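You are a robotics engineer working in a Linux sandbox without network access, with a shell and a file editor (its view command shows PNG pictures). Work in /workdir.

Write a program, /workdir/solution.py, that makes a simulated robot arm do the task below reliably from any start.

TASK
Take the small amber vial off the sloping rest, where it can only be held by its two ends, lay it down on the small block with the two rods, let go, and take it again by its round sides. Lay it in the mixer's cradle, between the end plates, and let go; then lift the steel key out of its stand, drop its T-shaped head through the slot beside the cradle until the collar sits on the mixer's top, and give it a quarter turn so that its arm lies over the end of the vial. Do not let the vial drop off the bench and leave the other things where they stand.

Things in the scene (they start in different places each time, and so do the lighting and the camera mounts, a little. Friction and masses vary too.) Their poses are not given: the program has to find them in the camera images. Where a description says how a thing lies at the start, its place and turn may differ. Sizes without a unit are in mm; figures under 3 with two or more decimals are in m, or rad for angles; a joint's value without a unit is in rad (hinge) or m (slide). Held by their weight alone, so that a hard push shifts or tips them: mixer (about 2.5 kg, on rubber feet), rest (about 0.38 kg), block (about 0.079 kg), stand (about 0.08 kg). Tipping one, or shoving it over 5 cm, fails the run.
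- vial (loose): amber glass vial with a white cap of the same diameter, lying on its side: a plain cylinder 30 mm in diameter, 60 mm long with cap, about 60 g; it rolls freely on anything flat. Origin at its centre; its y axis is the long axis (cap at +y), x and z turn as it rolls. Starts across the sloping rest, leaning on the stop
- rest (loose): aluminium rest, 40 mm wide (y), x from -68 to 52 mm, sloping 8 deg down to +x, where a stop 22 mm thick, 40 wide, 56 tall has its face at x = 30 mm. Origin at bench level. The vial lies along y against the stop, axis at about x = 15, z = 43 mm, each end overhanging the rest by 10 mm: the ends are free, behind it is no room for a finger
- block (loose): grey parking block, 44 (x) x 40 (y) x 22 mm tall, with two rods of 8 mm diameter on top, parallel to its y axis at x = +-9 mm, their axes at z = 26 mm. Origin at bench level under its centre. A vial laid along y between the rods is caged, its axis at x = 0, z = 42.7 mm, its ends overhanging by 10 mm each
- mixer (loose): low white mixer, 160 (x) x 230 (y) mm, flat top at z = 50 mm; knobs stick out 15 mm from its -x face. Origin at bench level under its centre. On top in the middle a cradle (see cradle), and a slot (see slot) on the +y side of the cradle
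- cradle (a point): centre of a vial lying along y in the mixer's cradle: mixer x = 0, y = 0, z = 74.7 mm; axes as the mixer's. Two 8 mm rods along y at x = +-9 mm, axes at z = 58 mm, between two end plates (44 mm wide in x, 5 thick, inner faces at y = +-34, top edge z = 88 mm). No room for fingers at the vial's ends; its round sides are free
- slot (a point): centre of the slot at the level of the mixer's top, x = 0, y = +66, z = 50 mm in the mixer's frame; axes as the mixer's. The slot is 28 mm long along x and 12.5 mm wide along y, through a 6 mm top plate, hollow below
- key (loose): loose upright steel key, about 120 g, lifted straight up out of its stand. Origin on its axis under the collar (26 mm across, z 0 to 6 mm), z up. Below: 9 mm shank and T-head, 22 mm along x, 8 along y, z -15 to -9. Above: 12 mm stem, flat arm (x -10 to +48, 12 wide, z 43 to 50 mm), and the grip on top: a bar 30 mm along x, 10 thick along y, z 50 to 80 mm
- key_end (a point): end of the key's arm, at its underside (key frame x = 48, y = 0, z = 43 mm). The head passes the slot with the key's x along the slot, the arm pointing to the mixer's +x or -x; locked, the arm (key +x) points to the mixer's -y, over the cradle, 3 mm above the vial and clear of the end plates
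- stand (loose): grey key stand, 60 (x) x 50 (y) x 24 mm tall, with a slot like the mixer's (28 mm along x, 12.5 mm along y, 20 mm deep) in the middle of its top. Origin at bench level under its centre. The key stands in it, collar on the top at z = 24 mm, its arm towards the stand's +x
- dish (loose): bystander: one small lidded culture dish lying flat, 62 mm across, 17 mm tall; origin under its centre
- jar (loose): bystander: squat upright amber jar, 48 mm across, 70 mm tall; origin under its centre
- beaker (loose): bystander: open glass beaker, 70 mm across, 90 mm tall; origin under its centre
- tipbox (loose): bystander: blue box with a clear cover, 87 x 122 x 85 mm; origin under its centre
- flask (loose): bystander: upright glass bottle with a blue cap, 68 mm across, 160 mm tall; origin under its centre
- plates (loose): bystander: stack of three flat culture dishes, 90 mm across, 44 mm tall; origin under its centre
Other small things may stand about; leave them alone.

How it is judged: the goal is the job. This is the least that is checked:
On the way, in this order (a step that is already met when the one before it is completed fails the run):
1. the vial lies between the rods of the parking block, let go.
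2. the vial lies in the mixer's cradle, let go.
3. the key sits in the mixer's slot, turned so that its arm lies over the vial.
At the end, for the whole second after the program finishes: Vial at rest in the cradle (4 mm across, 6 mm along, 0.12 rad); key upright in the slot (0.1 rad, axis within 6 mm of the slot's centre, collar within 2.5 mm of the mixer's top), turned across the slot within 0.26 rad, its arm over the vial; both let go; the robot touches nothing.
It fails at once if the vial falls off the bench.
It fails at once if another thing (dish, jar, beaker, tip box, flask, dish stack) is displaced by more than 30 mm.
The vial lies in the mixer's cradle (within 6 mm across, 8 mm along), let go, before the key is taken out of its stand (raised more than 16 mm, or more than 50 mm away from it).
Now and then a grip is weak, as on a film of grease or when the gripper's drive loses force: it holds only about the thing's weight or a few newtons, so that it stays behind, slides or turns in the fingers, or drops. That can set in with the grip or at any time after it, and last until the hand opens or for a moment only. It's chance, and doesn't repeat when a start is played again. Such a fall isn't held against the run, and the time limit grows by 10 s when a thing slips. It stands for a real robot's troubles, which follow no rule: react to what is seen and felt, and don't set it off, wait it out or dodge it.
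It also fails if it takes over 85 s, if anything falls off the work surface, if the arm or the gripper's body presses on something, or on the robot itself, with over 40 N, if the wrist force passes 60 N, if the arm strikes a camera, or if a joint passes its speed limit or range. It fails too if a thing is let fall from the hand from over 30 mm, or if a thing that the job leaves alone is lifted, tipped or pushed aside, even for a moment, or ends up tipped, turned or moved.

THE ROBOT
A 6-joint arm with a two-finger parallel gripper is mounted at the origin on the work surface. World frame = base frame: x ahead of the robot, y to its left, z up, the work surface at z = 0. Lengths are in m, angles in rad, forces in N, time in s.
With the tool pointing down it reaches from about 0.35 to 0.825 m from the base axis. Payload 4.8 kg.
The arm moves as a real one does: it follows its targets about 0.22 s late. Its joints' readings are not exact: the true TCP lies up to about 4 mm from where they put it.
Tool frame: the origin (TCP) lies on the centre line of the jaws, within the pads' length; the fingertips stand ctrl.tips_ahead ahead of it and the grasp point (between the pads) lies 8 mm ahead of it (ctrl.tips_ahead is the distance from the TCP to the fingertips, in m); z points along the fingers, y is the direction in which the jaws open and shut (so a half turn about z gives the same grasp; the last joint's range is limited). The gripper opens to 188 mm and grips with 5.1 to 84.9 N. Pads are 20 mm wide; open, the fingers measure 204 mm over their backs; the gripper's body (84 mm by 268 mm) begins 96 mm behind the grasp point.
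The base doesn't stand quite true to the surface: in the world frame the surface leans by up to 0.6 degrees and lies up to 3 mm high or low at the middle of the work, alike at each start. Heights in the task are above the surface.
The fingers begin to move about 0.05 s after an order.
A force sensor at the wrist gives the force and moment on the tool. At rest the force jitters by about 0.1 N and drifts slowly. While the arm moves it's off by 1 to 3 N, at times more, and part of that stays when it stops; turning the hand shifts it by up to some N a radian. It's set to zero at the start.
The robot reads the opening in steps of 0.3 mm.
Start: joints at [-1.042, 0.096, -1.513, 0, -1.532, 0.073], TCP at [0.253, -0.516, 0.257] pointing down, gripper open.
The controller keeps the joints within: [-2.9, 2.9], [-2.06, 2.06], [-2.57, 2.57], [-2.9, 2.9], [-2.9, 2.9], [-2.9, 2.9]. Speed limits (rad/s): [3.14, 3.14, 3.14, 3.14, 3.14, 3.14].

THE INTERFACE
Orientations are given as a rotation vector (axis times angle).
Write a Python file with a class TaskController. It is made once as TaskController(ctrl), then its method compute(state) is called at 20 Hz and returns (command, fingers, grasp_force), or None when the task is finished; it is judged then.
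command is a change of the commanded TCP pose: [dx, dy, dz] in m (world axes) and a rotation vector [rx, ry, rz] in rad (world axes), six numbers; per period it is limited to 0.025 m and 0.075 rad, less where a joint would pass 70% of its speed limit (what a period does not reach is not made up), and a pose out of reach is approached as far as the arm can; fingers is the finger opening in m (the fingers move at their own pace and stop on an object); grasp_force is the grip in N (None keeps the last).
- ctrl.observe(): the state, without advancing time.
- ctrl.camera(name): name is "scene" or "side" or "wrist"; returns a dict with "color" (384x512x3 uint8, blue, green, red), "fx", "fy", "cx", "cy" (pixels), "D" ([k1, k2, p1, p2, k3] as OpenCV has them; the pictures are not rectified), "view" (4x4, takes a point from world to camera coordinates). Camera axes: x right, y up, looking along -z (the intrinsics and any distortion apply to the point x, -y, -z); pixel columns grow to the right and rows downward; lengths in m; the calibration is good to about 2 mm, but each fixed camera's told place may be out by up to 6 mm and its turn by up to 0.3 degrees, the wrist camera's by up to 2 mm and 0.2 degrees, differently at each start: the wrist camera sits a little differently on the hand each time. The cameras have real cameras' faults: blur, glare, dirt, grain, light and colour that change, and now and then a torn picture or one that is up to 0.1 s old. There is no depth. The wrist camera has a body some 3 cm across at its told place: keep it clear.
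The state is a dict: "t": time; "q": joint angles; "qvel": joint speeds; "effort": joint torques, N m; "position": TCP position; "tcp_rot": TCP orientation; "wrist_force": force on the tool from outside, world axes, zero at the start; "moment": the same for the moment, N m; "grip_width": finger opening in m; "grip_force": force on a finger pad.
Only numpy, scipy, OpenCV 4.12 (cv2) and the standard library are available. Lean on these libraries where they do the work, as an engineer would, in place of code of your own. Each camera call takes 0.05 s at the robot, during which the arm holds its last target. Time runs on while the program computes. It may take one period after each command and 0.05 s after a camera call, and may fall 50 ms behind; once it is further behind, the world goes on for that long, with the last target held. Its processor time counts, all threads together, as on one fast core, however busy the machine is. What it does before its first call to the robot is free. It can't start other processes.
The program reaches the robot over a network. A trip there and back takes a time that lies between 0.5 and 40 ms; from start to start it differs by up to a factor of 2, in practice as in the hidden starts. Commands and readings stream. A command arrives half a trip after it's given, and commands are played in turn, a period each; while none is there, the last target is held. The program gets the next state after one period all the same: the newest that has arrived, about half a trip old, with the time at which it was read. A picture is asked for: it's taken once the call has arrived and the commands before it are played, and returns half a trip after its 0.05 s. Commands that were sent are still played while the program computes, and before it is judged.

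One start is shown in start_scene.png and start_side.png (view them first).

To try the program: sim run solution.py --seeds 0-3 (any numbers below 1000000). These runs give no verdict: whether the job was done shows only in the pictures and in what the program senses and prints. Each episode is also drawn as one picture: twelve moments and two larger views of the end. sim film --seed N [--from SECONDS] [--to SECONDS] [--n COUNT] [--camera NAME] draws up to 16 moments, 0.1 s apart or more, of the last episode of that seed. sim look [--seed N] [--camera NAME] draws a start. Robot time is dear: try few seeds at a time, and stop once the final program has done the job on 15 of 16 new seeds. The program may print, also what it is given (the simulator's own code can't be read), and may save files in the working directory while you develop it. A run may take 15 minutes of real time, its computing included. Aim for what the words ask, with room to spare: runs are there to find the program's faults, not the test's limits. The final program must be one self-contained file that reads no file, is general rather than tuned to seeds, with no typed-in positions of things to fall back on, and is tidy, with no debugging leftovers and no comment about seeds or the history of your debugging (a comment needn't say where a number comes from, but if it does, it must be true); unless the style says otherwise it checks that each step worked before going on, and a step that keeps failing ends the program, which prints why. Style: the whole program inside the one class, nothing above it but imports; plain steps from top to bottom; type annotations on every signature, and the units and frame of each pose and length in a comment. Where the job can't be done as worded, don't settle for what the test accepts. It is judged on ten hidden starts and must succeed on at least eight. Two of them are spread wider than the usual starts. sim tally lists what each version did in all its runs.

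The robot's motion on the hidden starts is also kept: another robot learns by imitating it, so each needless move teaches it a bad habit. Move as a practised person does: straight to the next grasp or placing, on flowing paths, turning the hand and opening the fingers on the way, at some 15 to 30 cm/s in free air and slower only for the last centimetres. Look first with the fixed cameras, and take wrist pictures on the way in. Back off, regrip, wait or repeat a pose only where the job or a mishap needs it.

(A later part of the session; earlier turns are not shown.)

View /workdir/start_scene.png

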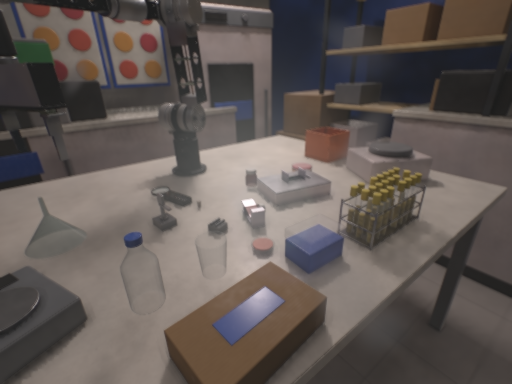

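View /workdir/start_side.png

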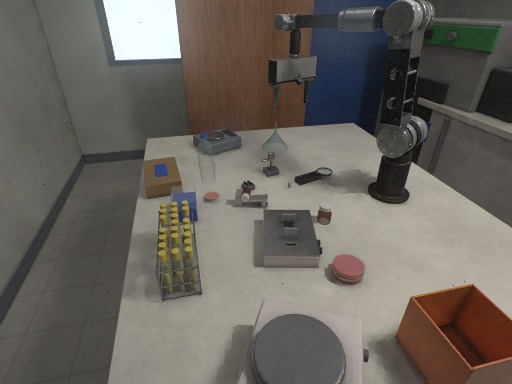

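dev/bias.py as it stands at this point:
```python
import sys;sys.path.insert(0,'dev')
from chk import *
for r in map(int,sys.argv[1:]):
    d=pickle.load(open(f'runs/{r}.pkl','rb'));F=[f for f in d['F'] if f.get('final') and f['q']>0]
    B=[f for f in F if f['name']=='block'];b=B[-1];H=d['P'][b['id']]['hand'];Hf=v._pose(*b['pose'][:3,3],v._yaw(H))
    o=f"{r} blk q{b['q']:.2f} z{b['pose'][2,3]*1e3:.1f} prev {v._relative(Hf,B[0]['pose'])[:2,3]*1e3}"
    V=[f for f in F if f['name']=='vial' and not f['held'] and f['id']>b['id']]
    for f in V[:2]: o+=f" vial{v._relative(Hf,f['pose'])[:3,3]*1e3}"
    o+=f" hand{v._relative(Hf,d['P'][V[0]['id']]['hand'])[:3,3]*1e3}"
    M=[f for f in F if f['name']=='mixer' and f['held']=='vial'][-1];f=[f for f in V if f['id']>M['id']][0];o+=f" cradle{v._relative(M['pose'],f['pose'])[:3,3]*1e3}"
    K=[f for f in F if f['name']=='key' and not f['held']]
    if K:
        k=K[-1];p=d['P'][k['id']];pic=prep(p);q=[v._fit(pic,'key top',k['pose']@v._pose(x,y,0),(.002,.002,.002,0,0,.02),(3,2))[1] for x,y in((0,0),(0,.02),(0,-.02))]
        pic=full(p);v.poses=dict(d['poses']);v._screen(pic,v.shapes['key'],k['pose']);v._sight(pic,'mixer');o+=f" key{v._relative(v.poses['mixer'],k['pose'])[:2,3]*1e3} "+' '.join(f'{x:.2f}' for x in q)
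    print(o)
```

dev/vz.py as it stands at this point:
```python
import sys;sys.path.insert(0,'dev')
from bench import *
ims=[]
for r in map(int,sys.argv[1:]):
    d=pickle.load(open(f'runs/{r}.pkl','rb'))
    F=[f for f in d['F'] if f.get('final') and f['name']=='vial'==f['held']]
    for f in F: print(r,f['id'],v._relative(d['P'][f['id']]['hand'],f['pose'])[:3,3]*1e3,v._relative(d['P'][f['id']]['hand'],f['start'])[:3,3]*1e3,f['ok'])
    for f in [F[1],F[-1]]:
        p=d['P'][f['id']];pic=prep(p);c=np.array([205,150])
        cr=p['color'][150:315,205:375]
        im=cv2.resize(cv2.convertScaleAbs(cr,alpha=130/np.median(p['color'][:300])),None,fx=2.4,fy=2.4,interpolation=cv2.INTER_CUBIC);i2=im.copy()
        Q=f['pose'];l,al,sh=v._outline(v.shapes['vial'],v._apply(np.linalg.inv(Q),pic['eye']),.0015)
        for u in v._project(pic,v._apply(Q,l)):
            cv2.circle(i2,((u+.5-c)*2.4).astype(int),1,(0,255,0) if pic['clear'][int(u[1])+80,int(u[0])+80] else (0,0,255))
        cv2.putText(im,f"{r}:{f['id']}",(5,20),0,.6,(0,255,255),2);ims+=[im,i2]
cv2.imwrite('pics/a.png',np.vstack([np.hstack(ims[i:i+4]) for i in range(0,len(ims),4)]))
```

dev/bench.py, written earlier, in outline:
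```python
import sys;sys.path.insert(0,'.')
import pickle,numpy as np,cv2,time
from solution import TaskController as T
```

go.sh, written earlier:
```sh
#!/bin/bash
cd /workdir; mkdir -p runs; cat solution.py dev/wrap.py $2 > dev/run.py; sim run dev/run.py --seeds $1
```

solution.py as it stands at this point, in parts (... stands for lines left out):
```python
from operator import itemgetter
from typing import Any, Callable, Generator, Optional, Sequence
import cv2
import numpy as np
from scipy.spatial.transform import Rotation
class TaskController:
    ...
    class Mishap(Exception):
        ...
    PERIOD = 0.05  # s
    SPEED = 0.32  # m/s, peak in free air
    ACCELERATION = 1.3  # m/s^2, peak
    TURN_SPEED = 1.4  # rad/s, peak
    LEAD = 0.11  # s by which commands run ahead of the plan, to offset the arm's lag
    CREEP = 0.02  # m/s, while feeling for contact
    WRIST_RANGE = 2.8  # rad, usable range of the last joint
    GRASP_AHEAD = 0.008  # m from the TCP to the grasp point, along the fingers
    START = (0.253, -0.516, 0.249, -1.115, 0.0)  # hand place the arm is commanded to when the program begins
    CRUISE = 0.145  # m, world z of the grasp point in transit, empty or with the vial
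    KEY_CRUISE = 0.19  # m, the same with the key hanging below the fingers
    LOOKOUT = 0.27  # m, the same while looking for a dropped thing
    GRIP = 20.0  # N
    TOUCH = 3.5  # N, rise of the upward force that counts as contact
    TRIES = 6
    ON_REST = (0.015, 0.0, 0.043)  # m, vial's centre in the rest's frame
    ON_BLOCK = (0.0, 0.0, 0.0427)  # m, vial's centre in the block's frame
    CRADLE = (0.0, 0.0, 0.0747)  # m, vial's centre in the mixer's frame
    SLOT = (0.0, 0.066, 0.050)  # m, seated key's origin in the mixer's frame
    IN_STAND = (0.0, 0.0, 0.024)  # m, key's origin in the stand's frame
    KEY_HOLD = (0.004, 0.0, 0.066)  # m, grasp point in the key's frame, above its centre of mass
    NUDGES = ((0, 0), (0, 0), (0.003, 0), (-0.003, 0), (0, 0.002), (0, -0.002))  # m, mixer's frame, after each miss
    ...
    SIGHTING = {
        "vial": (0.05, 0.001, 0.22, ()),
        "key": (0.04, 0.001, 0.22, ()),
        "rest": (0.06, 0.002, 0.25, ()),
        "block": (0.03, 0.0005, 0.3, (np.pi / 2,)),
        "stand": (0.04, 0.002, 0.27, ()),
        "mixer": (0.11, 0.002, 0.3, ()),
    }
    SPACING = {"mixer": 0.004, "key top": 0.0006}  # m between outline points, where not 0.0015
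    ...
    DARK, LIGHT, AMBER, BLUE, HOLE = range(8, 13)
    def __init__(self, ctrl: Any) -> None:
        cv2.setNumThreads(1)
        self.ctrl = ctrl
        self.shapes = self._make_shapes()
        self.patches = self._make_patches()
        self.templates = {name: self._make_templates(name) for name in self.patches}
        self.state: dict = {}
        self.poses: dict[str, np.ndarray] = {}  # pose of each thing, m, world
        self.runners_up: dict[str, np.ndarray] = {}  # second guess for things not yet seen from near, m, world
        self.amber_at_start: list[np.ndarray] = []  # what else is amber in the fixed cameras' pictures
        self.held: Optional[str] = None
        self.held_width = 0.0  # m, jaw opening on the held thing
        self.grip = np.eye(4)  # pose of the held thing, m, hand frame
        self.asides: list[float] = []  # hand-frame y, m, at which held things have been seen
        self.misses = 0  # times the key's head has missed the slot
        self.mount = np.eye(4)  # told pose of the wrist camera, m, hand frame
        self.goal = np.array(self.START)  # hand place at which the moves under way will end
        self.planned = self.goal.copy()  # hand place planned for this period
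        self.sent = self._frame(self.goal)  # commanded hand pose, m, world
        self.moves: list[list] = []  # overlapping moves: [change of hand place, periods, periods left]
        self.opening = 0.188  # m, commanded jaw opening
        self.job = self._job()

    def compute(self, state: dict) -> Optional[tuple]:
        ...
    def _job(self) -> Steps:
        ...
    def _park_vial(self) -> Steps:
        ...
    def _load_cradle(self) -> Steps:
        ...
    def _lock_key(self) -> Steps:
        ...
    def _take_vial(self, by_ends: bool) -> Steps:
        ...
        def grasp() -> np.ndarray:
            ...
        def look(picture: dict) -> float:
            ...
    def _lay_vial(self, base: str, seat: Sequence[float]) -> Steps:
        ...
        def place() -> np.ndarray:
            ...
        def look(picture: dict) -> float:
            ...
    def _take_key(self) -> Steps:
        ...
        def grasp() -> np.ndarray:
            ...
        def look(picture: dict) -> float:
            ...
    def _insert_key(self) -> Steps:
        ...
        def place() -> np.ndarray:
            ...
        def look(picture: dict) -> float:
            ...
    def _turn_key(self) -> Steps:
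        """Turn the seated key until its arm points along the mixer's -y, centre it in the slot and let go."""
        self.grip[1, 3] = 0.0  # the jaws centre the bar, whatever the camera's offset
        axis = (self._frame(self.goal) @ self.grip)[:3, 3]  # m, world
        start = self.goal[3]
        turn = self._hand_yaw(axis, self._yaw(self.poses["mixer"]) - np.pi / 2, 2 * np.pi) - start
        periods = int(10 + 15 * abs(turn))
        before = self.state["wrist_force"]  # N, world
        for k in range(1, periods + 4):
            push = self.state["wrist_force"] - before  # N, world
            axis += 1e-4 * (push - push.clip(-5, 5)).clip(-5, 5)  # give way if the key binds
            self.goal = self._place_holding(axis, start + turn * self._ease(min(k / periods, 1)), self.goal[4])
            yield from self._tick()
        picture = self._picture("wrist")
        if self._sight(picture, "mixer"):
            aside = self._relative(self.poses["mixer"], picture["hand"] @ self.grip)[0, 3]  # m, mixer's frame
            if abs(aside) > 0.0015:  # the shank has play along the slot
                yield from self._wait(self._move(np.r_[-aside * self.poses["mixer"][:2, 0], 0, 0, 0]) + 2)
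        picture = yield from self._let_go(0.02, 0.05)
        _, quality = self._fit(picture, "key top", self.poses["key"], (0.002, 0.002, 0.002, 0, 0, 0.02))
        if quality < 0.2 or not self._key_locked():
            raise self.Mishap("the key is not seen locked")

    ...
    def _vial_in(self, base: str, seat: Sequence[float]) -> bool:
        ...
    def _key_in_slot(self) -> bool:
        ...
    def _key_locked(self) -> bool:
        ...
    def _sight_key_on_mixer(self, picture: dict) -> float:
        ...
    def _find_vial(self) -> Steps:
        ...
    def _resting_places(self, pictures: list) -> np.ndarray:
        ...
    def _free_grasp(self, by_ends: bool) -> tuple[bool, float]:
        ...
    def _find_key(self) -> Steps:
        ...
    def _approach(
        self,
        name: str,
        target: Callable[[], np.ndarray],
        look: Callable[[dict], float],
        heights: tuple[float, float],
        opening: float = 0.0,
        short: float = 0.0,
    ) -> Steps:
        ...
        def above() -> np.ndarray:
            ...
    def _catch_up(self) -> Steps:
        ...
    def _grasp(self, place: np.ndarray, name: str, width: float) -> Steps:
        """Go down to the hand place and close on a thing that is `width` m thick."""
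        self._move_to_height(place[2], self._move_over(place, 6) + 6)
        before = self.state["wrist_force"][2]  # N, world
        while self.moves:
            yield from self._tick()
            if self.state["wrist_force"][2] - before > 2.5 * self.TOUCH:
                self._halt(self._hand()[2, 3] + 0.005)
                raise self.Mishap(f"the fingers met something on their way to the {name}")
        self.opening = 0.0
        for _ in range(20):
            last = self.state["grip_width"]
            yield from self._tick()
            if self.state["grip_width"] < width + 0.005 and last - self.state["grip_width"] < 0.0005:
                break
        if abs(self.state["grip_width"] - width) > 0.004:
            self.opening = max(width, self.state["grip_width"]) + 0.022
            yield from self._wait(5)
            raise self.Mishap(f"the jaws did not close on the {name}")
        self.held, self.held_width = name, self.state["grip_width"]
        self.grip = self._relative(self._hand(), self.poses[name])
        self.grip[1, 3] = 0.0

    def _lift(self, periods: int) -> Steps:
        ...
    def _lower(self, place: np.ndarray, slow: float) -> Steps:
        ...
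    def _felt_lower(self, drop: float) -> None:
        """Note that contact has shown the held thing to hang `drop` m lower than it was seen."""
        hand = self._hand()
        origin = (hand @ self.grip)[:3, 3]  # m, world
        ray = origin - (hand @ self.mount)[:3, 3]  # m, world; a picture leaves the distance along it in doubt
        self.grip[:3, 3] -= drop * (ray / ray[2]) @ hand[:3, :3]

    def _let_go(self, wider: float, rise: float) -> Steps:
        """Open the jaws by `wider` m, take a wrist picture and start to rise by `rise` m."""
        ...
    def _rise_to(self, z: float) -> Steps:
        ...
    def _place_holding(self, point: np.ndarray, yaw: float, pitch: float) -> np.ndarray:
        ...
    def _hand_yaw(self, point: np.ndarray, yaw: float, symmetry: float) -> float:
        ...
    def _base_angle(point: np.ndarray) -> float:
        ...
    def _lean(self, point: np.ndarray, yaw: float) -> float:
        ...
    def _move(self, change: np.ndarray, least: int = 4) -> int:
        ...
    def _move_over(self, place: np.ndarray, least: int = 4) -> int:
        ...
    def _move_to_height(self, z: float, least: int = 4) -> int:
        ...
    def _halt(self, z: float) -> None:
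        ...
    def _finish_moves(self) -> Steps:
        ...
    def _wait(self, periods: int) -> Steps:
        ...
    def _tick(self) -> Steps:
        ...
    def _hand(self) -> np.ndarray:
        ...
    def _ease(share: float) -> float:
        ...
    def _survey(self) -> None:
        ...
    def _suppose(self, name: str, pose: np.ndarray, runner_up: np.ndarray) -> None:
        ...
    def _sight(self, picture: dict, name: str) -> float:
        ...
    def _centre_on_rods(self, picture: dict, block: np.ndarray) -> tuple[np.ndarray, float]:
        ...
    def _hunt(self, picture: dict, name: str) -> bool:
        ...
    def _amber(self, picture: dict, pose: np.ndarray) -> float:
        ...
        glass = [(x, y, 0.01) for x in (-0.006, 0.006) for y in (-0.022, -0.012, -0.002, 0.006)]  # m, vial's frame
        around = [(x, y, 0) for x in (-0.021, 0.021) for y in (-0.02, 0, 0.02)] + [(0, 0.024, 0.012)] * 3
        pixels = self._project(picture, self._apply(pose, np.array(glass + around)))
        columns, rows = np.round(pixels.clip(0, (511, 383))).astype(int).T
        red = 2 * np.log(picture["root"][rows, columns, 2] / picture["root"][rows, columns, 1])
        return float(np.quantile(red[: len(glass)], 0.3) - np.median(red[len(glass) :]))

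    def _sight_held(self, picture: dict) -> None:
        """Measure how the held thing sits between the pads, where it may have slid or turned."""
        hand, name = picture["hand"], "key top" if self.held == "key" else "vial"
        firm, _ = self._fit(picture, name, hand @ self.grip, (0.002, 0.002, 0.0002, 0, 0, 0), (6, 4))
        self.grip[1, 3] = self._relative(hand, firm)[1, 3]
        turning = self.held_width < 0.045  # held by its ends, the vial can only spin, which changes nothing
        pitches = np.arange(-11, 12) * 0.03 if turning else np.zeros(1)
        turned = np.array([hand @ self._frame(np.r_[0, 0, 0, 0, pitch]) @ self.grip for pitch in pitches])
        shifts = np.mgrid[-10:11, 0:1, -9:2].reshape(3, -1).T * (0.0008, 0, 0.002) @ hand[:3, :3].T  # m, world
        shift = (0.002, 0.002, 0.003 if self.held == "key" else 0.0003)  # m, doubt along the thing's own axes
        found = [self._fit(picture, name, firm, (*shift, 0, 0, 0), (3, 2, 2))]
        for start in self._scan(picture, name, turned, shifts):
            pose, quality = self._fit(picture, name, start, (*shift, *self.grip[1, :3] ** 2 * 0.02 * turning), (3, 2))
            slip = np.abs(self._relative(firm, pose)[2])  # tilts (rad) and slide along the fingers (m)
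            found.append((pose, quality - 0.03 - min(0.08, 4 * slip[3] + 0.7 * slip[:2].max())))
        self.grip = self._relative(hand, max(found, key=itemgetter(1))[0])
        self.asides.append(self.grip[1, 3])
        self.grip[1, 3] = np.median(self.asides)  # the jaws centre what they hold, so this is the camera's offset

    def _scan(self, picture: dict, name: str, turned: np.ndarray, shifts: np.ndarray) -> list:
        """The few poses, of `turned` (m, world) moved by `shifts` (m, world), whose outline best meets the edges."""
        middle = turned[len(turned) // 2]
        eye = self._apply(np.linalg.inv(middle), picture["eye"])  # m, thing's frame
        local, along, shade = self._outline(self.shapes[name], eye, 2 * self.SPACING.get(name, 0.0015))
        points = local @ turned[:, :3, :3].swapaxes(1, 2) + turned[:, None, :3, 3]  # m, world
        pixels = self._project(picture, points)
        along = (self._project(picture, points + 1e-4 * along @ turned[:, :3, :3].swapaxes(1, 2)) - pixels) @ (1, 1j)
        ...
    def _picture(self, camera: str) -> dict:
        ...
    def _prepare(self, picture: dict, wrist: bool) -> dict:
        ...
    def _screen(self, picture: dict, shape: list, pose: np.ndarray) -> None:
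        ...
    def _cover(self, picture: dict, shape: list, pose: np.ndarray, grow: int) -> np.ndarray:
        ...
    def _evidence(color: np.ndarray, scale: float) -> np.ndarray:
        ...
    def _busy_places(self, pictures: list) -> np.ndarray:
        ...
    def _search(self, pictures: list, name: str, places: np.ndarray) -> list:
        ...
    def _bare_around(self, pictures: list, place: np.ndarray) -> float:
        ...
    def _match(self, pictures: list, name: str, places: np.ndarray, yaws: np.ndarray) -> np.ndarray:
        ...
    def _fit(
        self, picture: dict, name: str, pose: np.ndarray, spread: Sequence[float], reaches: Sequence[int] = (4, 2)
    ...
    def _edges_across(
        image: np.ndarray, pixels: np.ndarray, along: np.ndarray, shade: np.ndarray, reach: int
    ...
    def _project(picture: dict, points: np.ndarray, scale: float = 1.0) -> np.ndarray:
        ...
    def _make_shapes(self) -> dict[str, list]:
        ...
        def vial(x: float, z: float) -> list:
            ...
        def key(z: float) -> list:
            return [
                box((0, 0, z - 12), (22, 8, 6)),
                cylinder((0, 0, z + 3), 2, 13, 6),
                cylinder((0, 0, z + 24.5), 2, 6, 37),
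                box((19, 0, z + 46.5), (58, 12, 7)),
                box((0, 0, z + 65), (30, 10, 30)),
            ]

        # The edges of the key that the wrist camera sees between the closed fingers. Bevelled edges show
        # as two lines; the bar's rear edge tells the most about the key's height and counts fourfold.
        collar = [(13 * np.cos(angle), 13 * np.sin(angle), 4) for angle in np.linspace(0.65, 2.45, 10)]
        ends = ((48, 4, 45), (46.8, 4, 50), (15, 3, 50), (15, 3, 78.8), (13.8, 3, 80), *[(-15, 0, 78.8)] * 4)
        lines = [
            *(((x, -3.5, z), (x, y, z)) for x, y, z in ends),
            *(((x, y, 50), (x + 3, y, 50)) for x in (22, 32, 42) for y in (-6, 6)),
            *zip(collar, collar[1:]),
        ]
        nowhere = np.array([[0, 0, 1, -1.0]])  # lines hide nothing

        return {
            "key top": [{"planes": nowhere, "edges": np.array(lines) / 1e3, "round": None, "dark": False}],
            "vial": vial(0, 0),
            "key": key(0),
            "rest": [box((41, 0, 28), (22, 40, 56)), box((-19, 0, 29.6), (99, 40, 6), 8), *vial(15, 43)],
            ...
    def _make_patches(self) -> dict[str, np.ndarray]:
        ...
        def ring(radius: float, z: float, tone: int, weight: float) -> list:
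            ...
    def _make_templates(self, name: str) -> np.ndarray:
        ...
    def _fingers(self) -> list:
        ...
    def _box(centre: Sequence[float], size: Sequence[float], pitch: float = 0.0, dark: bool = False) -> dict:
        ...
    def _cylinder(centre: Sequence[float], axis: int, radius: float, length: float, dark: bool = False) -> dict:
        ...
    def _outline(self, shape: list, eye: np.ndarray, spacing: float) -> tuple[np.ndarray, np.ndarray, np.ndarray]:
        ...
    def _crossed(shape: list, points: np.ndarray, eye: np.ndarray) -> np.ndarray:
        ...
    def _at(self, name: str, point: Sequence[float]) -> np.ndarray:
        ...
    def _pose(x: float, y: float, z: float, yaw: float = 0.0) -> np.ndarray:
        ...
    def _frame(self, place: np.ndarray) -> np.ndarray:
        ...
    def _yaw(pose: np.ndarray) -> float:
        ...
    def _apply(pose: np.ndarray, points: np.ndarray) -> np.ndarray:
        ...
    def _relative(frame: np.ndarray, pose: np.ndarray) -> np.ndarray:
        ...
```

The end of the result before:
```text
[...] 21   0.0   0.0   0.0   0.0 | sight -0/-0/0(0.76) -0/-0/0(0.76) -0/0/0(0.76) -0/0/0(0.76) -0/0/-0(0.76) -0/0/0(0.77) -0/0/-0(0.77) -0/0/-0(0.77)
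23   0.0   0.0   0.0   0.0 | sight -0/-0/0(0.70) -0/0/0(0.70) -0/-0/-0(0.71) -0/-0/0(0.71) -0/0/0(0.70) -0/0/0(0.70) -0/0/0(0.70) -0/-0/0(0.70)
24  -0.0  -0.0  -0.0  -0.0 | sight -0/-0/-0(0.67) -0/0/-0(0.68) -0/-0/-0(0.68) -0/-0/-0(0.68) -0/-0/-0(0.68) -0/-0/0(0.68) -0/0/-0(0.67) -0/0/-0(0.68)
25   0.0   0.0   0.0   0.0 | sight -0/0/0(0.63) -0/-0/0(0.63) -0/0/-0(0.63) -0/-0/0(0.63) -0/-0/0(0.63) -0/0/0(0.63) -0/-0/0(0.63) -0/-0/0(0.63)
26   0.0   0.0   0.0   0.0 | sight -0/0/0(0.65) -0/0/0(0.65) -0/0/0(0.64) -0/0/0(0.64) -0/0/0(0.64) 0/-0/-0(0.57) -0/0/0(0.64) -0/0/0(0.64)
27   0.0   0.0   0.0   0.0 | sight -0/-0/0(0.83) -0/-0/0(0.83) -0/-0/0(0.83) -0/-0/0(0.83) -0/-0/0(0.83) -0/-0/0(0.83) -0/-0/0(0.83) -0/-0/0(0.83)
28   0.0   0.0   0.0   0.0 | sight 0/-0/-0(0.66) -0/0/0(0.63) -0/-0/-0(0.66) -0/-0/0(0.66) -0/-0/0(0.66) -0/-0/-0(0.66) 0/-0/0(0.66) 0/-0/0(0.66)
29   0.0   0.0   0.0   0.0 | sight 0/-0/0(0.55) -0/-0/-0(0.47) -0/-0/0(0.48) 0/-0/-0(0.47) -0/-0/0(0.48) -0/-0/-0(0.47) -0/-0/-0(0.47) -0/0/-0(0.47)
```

```bash
cd /workdir && dev/go.sh 37-42 | grep -v drawn; export OMP_NUM_THREADS=1 OPENBLAS_NUM_THREADS=1; cat > dev/weak.py <<'E'
import pickle,sys,numpy as np
n=0
for r in map(int,sys.argv[1:]):
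    L=pickle.load(open(f'runs/{r}.pkl','rb'))['L'];i=0
    while i<len(L):
        if not L[i]['held']: i+=1;continue
        j=i
        while j<len(L) and L[j]['held']: j+=1
        g=np.array([l['st']['grip_force'] for l in L[i:j]]);w=np.array([l['st']['grip_width'] for l in L[i:j]]);n+=1
        k=np.nonzero(g<14)[0]
        if len(k): print(r,L[i]['held'],f"w{w[0]*1e3:.0f} held {j-i} ticks; weak from {k[0]} to {k[-1]} n{len(k)} min {g.min():.1f} med {np.median(g[k]):.1f}")
        i=j
print(n,'grasps')
E
python3 dev/weak.py 4 10 11 12 13 14 16 17 18 19 20 24 25 26 27 28 29 30 31 32 33 34 35; python3 dev/bias.py 30 31 32 33 34 35
```

```text
seed 37: ran (31.22 s, 0.68 s of it while the program computed)
  peaks (forces smoothed over 0.04 s; joint_speed as a share of its limit): {'wrist_N': 12.85, 'joint_speed': 0.47}
  printed:
    Done: the vial lies in the cradle under the locked key.
    saved run | 32 | pictures | 18 | vial high -4.2 grip [-0.1  1.3  1.9] pitch -0.00 | vial high -1.5 grip [-0.5  1.5 -0.8] pitch 0.00 | key high -0.2 grip [ -3.4   1.5 -65.2] pitch -0.00
seed 38: ran (27.87 s, 0.88 s of it while the program computed)
  peaks (forces smoothed over 0.04 s; joint_speed as a share of its limit): {'wrist_N': 9.36, 'joint_speed': 0.47}
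  printed:
    Done: the vial lies in the cradle under the locked key.
    saved run | 30 | pictures | 17 | vial high -2.3 grip [-0.4  0.2 -0.3] pitch -0.00 | vial high 0.9 grip [0.9 0.6 1.5] pitch 0.02 | key high -6.4 grip [ -5.1   0.5 -74.7] pitch 0.01
seed 39: ran (29.61 s, 0.73 s of it while the program computed)
  peaks (forces smoothed over 0.04 s; joint_speed as a share of its limit): {'wrist_N': 12.3, 'joint_speed': 0.56}
  printed:
    Done: the vial lies in the cradle under the locked key.
    saved run | 31 | pictures | 17 | vial high -1.6 grip [-0.4 -0.1 -0.3] pitch -0.00 | vial high -2.0 grip [-0.7 -0.1 -0.7] pitch -0.00 | key high -1.8 grip [ -3.7  -0.1 -67.1] pitch 0.00
seed 40: ran (30.48 s, 0.98 s of it while the program computed)
  peaks (forces smoothed over 0.04 s; joint_speed as a share of its limit): {'wrist_N': 9.82, 'joint_speed': 0.47}
  printed:
    Done: the vial lies in the cradle under the locked key.
    saved run | 33 | pictures | 17 | vial high -13.1 grip [ -4.4   2.1 -14.3] pitch -0.00 | vial high -0.5 grip [ 0.8  2.3 -0.1] pitch 0.03 | key high -3.3 grip [ -1.1   2.6 -65.1] pitch 0.03
seed 41: ran (28.74 s, 0.76 s of it while the program computed)
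  peaks (forces smoothed over 0.04 s; joint_speed as a share of its limit): {'wrist_N': 11.98, 'joint_speed': 0.58}
  printed:
    Done: the vial lies in the cradle under the locked key.
    saved run | 34 | pictures | 17 | vial high -4.2 grip [-0.2  0.4 -0.1] pitch -0.00 | vial high -1.9 grip [-0.5  0.6 -0.6] pitch 0.00 | key high -3.0 grip [ -5.7   0.6 -66.2] pitch -0.03
seed 42: ran (31.65 s, 0.72 s of it while the program computed)
  peaks (forces smoothed over 0.04 s; joint_speed as a share of its limit): {'wrist_N': 11.99, 'joint_speed': 0.46}
  printed:
    19.6 s, trying to lock the key: the key slipped out of the fingers
    Done: the vial lies in the cradle under the locked key.
    saved run | 35 | pictures | 19 | vial high -2.2 grip [-0.7  1.5 -0.6] pitch 0.00 | vial high -1.4 grip [-0.5  1.7 -0.2] pitch 0.00 | key high -6.2 grip [ -6.4   1.7 -71.3] pitch 0.03
6 run
12 vial w29 held 89 ticks; weak from 20 to 88 n69 min 9.0 med 9.0
30 key w10 held 140 ticks; weak from 38 to 38 n1 min 11.2 med 11.2
34 vial w60 held 58 ticks; weak from 19 to 56 n38 min 7.1 med 7.1
35 key w10 held 15 ticks; weak from 3 to 14 n12 min 9.3 med 9.4
71 grasps
30 blk q0.53 z-0.1 prev [ 2.1 -0.7] vial[ 0.2 -0.2 42. ] vial[ 1.7 -3.3 42.3] hand[ 2.  -0.4 39.3] cradle[ 0.2 -0.9 74.6]
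31 blk q0.85 z-0.4 prev [ 0.8 -0.6] vial[ 0.1  0.9 42.5] vial[ 0.7  1.6 42. ] hand[ 1.9 -0.5 39.6] cradle[-0.7 -1.2 74.9]
32 blk q0.67 z-0.5 prev [ 0.1 -0.2] vial[ 1.   0.6 41.2] vial[ 3.4  0.4 40.7] hand[ 1.4 -1.6 34.9] cradle[ 0.5 -1.1 74.6]
33 blk q0.66 z-0.2 prev [-0.  0.] vial[-2.  -0.3 40.5] vial[-1.8 -4.3 40.2] hand[ 4.7 -2.1 43.4] cradle[ 0.5 -0.8 73.9]
34 blk q0.71 z-0.2 prev [-1.3 -0.8] vial[-0.3  0.4 42.5] vial[ 0.9  0.4 42.2] hand[ 1.5 -1.1 36.7] cradle[ 0.1 -1.7 75.2]
35 blk q0.74 z-0.2 prev [0. 0.] vial[-0.8  0.3 41.4] vial[ 2.2 -0.1 41.4] hand[ 1.6 -2.4 39.5] cradle[-0.4 -1.6 75.5] key[-131.9 -437.4] 0.51 0.14 0.12
```

```bash
cd /workdir && export OMP_NUM_THREADS=1 OPENBLAS_NUM_THREADS=1; python3 dev/vz.py 33 32 25 34; cp pics/a.png pics/b.png; python3 dev/kz.py 30 35 33 | grep key;  python3 dev/an.py 30 | grep -E "key|stand"; python3 dev/kz.py 30 35 33 >/dev/null
```

View /workdir/pics/b.png

View /workdir/pics/a.png

```text
33 4 [-2.7  2.1 -8.3] [-0.5  0.  -0.3] [0.76, 0.61, 0.64, 0.74, 0.55]
33 5 [ -4.4   2.1 -14.3] [-2.7  2.1 -8.3] [0.56, 0.45, 0.5, 0.53, 0.54]
33 8 [-0.   2.1 -0.3] [ 0.  -0.  -0.5] [0.59, 0.53, 0.53, 0.53, 0.51]
33 9 [ 0.8  2.3 -0.1] [-0.   2.1 -0.3] [0.66, 0.48, 0.64, 0.53, 0.42]
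32 4 [-0.6  1.1 -0.3] [-0.3 -0.  -0.3] [0.65, 0.48, 0.46, 0.46, 0.32]
32 5 [-0.1  1.3  1.8] [-0.6  1.1 -0.3] [0.72, 0.58, 0.62, 0.43, 0.44]
32 6 [-0.1  1.3  1.9] [-0.1  1.3  1.8] [0.68, 0.56, 0.49, 0.42, 0.32]
32 9 [-0.8  1.4 -0.7] [-0.3  0.  -0.5] [0.61, 0.55, 0.5, 0.55, 0.35]
32 10 [-0.5  1.5 -0.8] [-0.8  1.4 -0.7] [0.55, 0.49, 0.54, 0.45, 0.47]
25 4 [ 0.4 -0.7  1.7] [-0.6  0.  -0.5] [0.55, 0.42, 0.52, 0.28, 0.36]
25 5 [ 1.5 -0.6  3.6] [ 0.4 -0.7  1.7] [0.72, 0.59, 0.64, 0.37, 0.39]
25 8 [-0.7 -0.7 -0.8] [-0.5 -0.  -0.8] [0.49, 0.44, 0.41, 0.45, 0.3]
25 9 [-0.5 -0.7 -0.6] [-0.7 -0.7 -0.8] [0.45, 0.41, 0.41, 0.4, 0.31]
34 4 [ 0.1  0.3 -0.4] [-0.5  0.  -0.3] [0.76, 0.68, 0.68, 0.54, 0.37]
34 5 [-0.2  0.4 -0.1] [ 0.1  0.3 -0.4] [0.79, 0.7, 0.7, 0.43, 0.48]
34 8 [-0.6  0.4 -0.6] [-0.3 -0.  -0.5] [0.64, 0.55, 0.55, 0.51, 0.41]
34 9 [-0.5  0.6 -0.6] [-0.6  0.4 -0.6] [0.64, 0.54, 0.55, 0.53, 0.43]
30:13 key [ -4.2   0.  -66.3] 0.0 -> [ -0.2   0.6 -71.2] -3.1 30ms | 1.7/8/3 0.8/15/3 0.3/0/0 11.4/-2/11 14.8/15/14
30:14 key [ -4.2   0.  -66.3] 0.0 -> [ -4.9   0.8 -67.5] 2.0 32ms | 0.1/1/0 0.1/0/0 0.0/1/0 0.1/1/0 0.3/1/0
30:15 key [ -4.2   0.  -66.3] 0.0 -> [ -5.7   0.9 -69.3] 2.1 32ms | 0.1/-0/0 0.3/2/1 0.1/0/0 4.8/4/3 0.2/1/0
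35:15 key [ -4.3   0.  -66.4] 0.0 -> [ -6.5   1.2 -71.8] -1.9 29ms | 2.3/13/2 14.5/9/21 3.1/5/1 14.9/13/22 13.9/5/19
35:16 key [ -4.3   0.  -66.4] 0.0 -> [ -7.7   1.2 -68.2] 0.0 36ms | 5.5/2/3 2.3/3/0 6.2/11/9 0.9/7/2 1.0/11/0
35:17 key [ -4.3   0.  -66.4] 0.0 -> [ -6.6   1.2 -66.8] 0.0 35ms | 0.8/4/0 0.3/0/0 3.1/3/4 0.9/2/1 0.8/4/0
33:13 key [ -4.3   0.  -66.2] 0.0 -> [ -1.4   1.6 -65.8] -1.4 31ms | 0.0/0/0 0.2/6/1 0.8/2/0 0.5/1/1 0.2/5/1
33:14 key [ -4.3   0.  -66.2] 0.0 -> [ -1.1   1.8 -65.6] -1.6 23ms | 0.2/1/0 0.1/-1/0 0.2/0/0 2.8/3/4 4.1/6/6
33:15 key [ -4.3   0.  -66.2] 0.0 -> [ -4.3   1.9 -69.5] -1.4 20ms | 0.3/1/0 0.2/1/0 0.2/1/0 0.5/1/0 0.2/1/0
11 16.86 stand  q 0.40 [ 546.7 -189.    -0.4] [1.6 0.  0. ] 0.39658688969664646 hand [ 545.9 -151.3  148. ]
12 17.43 stand  q 0.49 [ 547. -188.   -1.] [1.6 0.  0. ] 0.49255736881776047 hand [ 552.4 -191.1  142.3]
13 20.89 key (held) q 0.46 [ -0.2   0.6 -71.2] [-0.  -3.1  0. ] [0.39, 0.37, 0.38, 0.34, 0.46] hand [491.  154.2 192.2]
14 21.46 key (held) q -1.00 [ -5.1   0.5 -74.7] [-0.  -0.7  0. ] [0.49, 0.45, 0.52, 0.47, 0.52] hand [487.6 193.7 174.1]
15 25.23 key (held) q -1.00 [ -5.9   0.6 -68.4] [-0.   2.5  0. ] [0.48, 0.47, 0.61, 0.48, 0.56] hand [485.8 189.2 118.4]
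```

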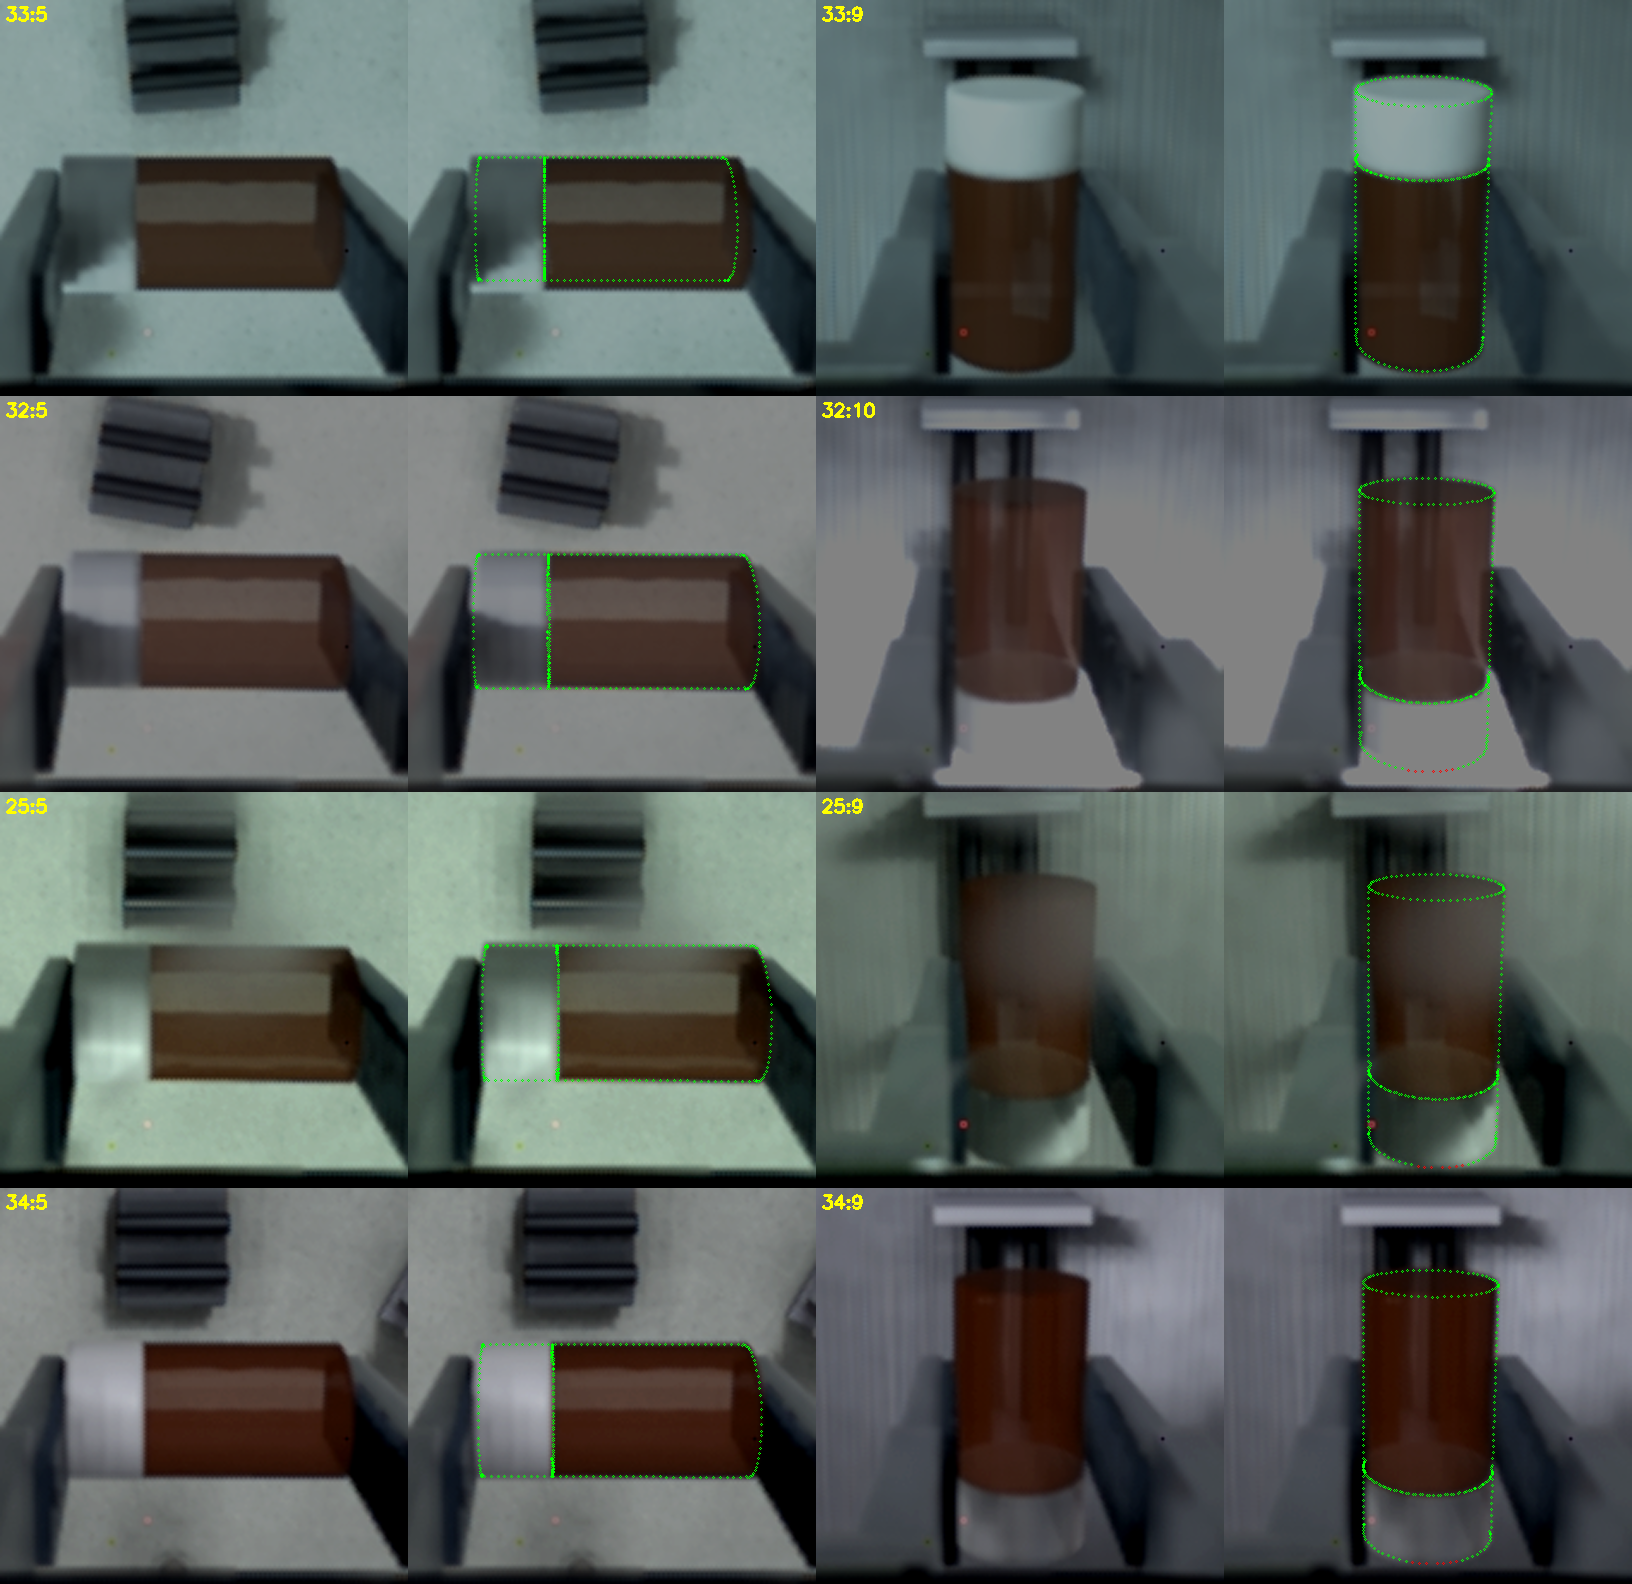

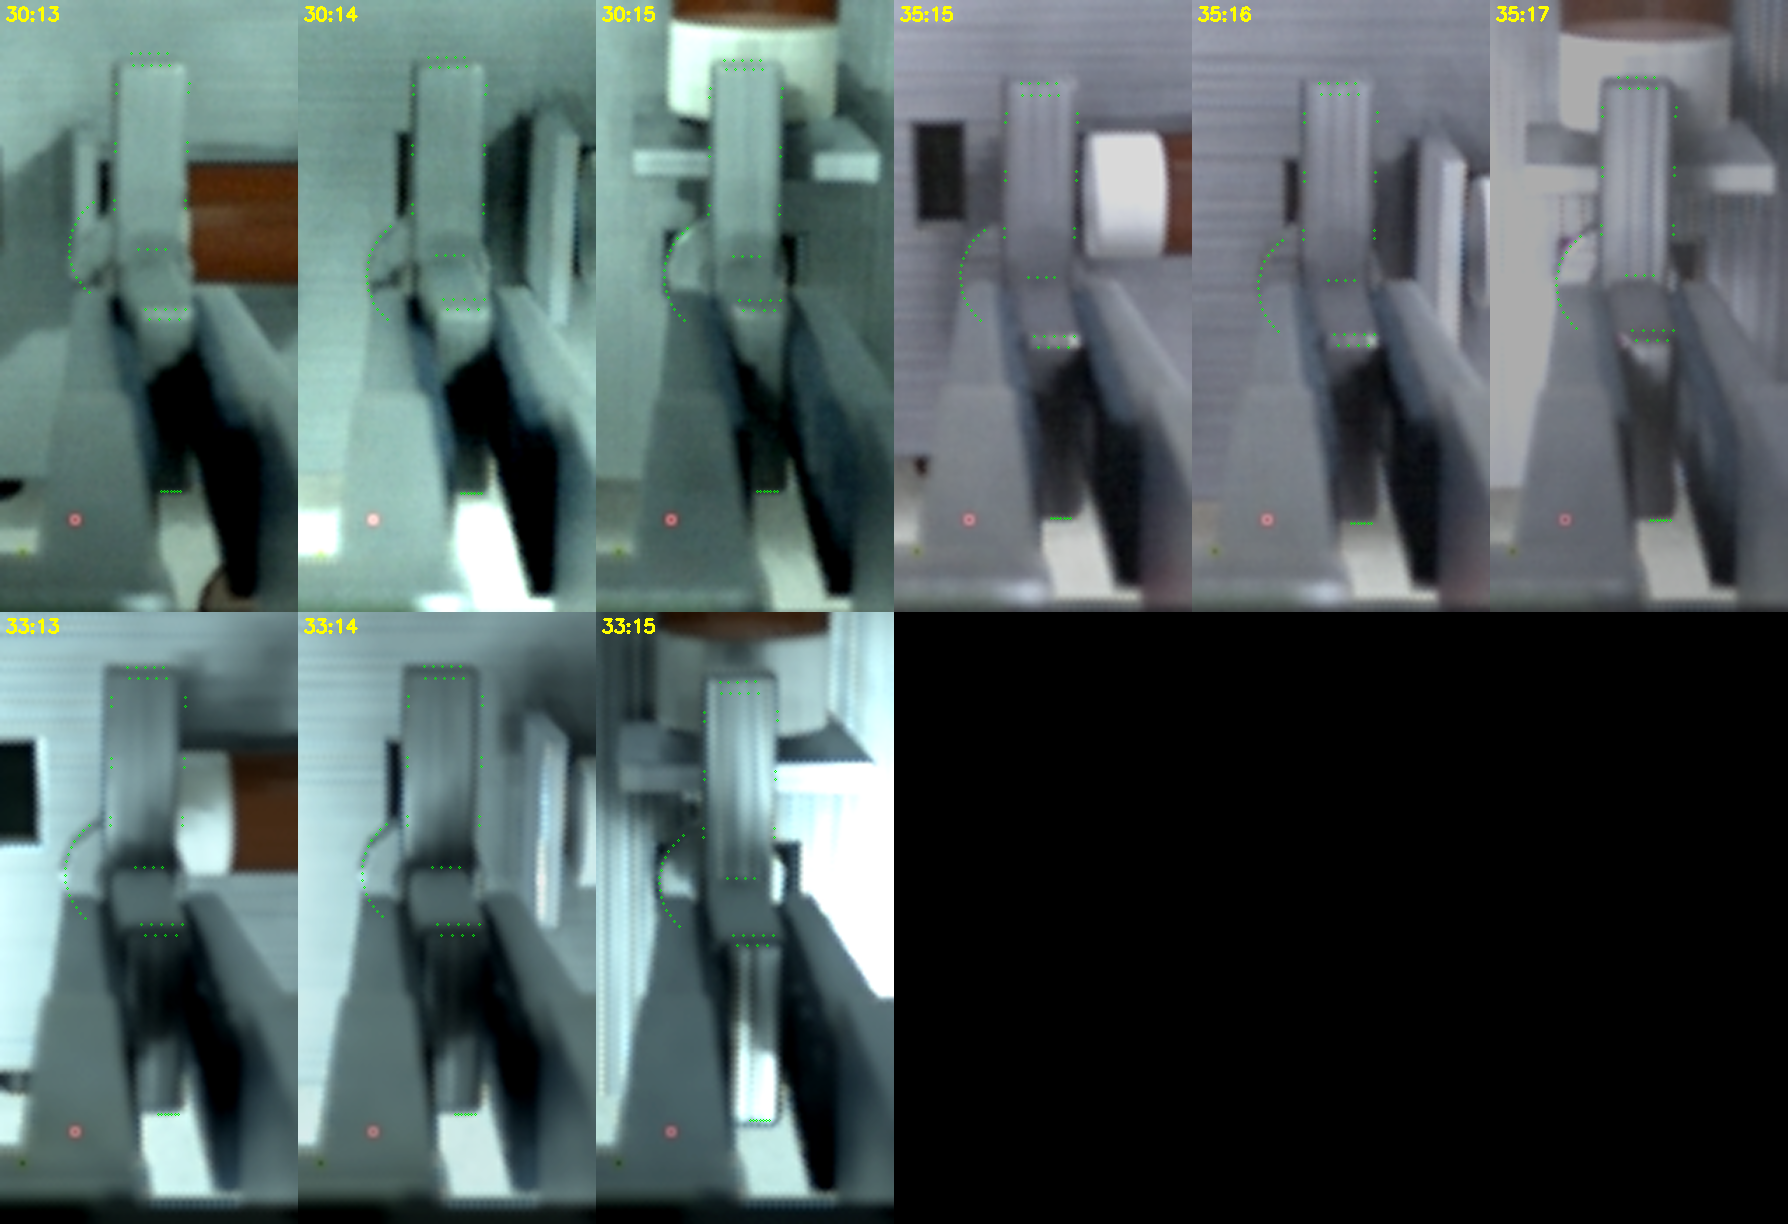

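```bash
cd /workdir && export OMP_NUM_THREADS=1 OPENBLAS_NUM_THREADS=1; cat /tmp/lib.py - > /tmp/p.py <<'E'
cut('    def _sight_held','    def _scan','''    def _sight_held(self, picture: dict) -> None:
        """Measure how the held thing sits between the pads, where it may have slid or turned since it was taken."""
        hand, name = picture["hand"], "key top" if self.held == "key" else "vial"
        firm, _ = self._fit(picture, name, hand @ self.firm_grip, (0.002, 0.002, 0.0002, 0, 0, 0), (6, 4))
        grip = self.firm_grip.copy()  # m, hand frame
        grip[1, 3] = self._relative(hand, firm)[1, 3]
        shift = (0.002, 0.002, 0.003 if self.held == "key" else 0.0003)  # m, doubt along the thing's own axes
        turn, pitches = grip[1, :3] ** 2 * 0.02, np.arange(-11, 12) * 0.03  # rad, about the jaws' axis
        if self.held_width > 0.045:  # held by its ends, the vial can only spin, which changes nothing
            name, shift, turn, pitches = "vial sides", (0.002, 0, 0.001), (0, 0, 0), (0,)
        turned = np.array([hand @ self._frame(np.r_[0, 0, 0, 0, pitch]) @ grip for pitch in pitches])
        shifts = np.mgrid[-10:11, 0:1, -9:2].reshape(3, -1).T * (0.0008, 0, 0.002) @ hand[:3, :3].T  # m, world
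        found = [self._fit(picture, name, firm, (*shift, 0, 0, 0), (3, 2, 2))]
        for start in (hand @ self.grip, *self._scan(picture, name, turned, shifts)):
            pose, quality = self._fit(picture, name, start, (*shift, *turn), (3, 2))
            slip = np.abs(self._relative(firm, pose)[2])  # tilts (rad) and slide along the fingers (m)
            found.append((pose, quality - 0.05 - min(0.07, 4 * slip[3] + 0.7 * slip[:2].max())))
        self.grip = self._relative(hand, max(found, key=itemgetter(1))[0])
        self.asides.append(self.grip[1, 3])
        self.grip[1, 3] = np.median(self.asides)  # the jaws centre what they hold, so this is the camera's offset

''')
rep('''        self.grip[1, 3] = 0.0

''','''        self.grip[1, 3] = 0.0
        self.firm_grip = self.grip.copy()

''')
rep('''@ hand[:3, :3]

    def _let_go''','''@ hand[:3, :3]
        self.firm_grip = self.grip.copy()

    def _let_go''')
rep('''        self.asides: list''','''        self.firm_grip = np.eye(4)  # the same, had it not slipped since it was taken or last touched something
        self.asides: list''')
rep('''            "vial": vial(0, 0),
''','''            "vial": vial(0, 0),
            "vial sides": [{**vial(0, 0)[0], "edges": np.zeros((0, 2, 3))}],
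''')
save()
E
python3 /tmp/p.py; cat > dev/held.py <<'E'
import sys;sys.path.insert(0,'dev')
from bench import *
def show(G):
    e=np.degrees(np.arctan2(G[2,1],np.hypot(G[0,1],G[1,1]))) if v.held=='vial' else np.degrees(np.arctan2(G[0,2],G[2,2]))
    return f"({G[0,3]*1e3:.1f},{G[2,3]*1e3:.0f},{e:.0f})"
for r in map(int,sys.argv[1:]):
    d=pickle.load(open(f'runs/{r}.pkl','rb'));last=None;o=f'{r}';v.asides=[]
    for p in d['P']:
        if not p['held']: last=None;continue
        v.held=p['held'];v.held_width=p['st']['grip_width']
        if last is None: v.grip=p['grip'].copy();v.firm_grip=v.grip.copy();o+=' | '
        last=1;pic=prep(p);v._screen(pic,v._fingers()[2:],pic["hand"]@v._pose(0,.004,0));v._sight_held(pic);o+=show(v.grip)
    print(o)
E
python3 dev/held.py 10 11 12 13 14 16 17 18 19 20 21 23 24 25 26 27 28 29 30 31 32 33 34 35
```

```text
10 | (-0.7,-3,0)(-0.2,-1,0) | (-0.7,-1,-2)(-0.7,-1,-2) | (-3.4,-63,0)(-3.4,-64,0)
11 | (-1.8,-8,0)(0.3,-0,0) | (0.1,-0,-0)(0.3,-0,-0) | (-2.2,-61,0)(-2.2,-61,0)
12 | (-0.5,0,0)(-0.5,0,0) | (-0.6,-0,-0)(-0.5,-0,-0) | (-2.6,-60,1)(-2.9,-60,1)
13 | (-0.2,-1,-0)(-0.5,-1,-0)(-0.5,-1,-0) | (-0.5,-1,-0)(-0.2,-0,-0) | (-3.5,-63,0)(-3.5,-63,0)
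14 | (-0.7,1,-0)(-0.2,1,-0) | (-1.0,-0,-0)(-1.0,-0,-0) | (-0.6,-2,-0) | (-7.9,-66,0)(-7.9,-66,0)(-8.7,-69,0)
16 | (-0.5,-3,0)(-0.0,-0,0) | (-0.4,-0,-0)(-0.4,-0,-0) | (-3.8,-64,0)(-3.8,-65,0)
17 | (-1.1,-1,-0)(-0.6,-1,-0) | (-1.4,-1,-0)(-1.3,-1,-0) | (-3.4,-66,0)(-3.4,-66,0)
18 | (0.4,-1,0)(-0.5,-0,0) | (-0.6,-0,-0)(-0.5,-0,-0) | (-3.8,-67,0)(-3.8,-68,0)
19 | (-0.9,-1,-0)(-0.6,-0,-0) | (-0.7,-0,-0)(-0.6,-0,-0) | (-3.0,-65,0)(-3.0,-65,0)
20 | (-3.7,-6,0)(-3.8,-6,-0)(-2.6,-2,0) | (-4.9,-8,11)(-3.8,-4,10)(-4.2,-4,9) | (12.8,-71,-14)(9.5,-79,-13)(-2.4,-69,-0)(-2.5,-69,0)
21 | (-3.5,-12,0)(0.0,-1,0)(0.0,-1,0) | (-1.1,-0,-0)(-1.0,-0,-0) | (-5.4,-66,0)(-5.2,-65,0)
23 | (-1.1,-0,0) | (-1.3,-11,-0)(-1.1,-11,-0)(-1.1,-11,-0)(-1.1,-11,-0) | (-0.0,-0,-0) | (-1.1,-3,-0)(-2.8,-8,-0) | (0.0,-1,0)(0.1,-1,0) | (-10.4,-70,7)(-14.0,-58,14)
24 | (-0.6,-0,0)(-0.5,-0,0) | (0.1,-0,-0)(0.8,-0,2) | (-5.0,-68,0)(-3.7,-65,0)
25 | (0.6,2,0)(0.3,0,0) | (-0.7,-1,0)(-0.5,-1,0) | (-4.4,-69,0)(-4.4,-69,0)
26 | (0.2,-1,0)(0.1,-0,0)(0.1,-0,0) | (-0.3,-0,-0)(-0.3,-0,-0) | (-3.7,-66,0)(-3.7,-66,0)
27 | (-0.5,-0,0)(-0.5,-0,0) | (-0.6,-0,-0)(-0.5,-0,-0) | (-3.7,-65,0)(-4.6,-63,1)
28 | (-0.1,-1,0)(-0.2,-1,0) | (-0.8,-1,-0)(-0.6,-1,-0) | (-3.5,-66,0)(-4.0,-66,1)
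29 | (-1.0,-0,0)(-0.7,-0,0) | (-0.3,-0,-0)(-0.2,-0,-0) | (-3.1,-66,0)(-2.6,-64,0)
30 | (-0.9,-0,-0)(-0.4,-0,-0) | (0.7,1,1)(1.0,2,2) | (-3.0,-69,0)(-4.9,-67,2)(-5.7,-69,2)
31 | (-0.4,-0,0)(-0.4,-0,0) | (-0.8,-1,0)(-0.7,-1,0) | (-3.6,-67,-0)(-3.7,-67,-0)(-3.6,-67,-0)
32 | (-2.0,-4,0)(-0.8,0,0)(-0.8,0,0) | (-0.8,-1,-0)(-0.5,-1,-0) | (-3.5,-66,0)(-3.4,-65,0)(-4.3,-67,0)
33 | (-2.8,-8,0)(-0.5,-0,0) | (-0.0,-0,-0)(0.7,-0,1) | (-2.5,-65,0)(-1.1,-66,-2)(-4.3,-70,-1)
34 | (0.0,-1,0)(0.4,2,0) | (-0.6,-1,-0)(-0.5,-1,-0) | (-5.7,-66,2)(-2.3,-64,0)(-2.9,-66,0)
35 | (-1.1,-3,0)(-0.6,-0,0) | (-0.6,-0,-0)(-0.5,-0,-0) | (-21.3,-63,19)(-7.7,-68,0)(-6.6,-67,0)
```

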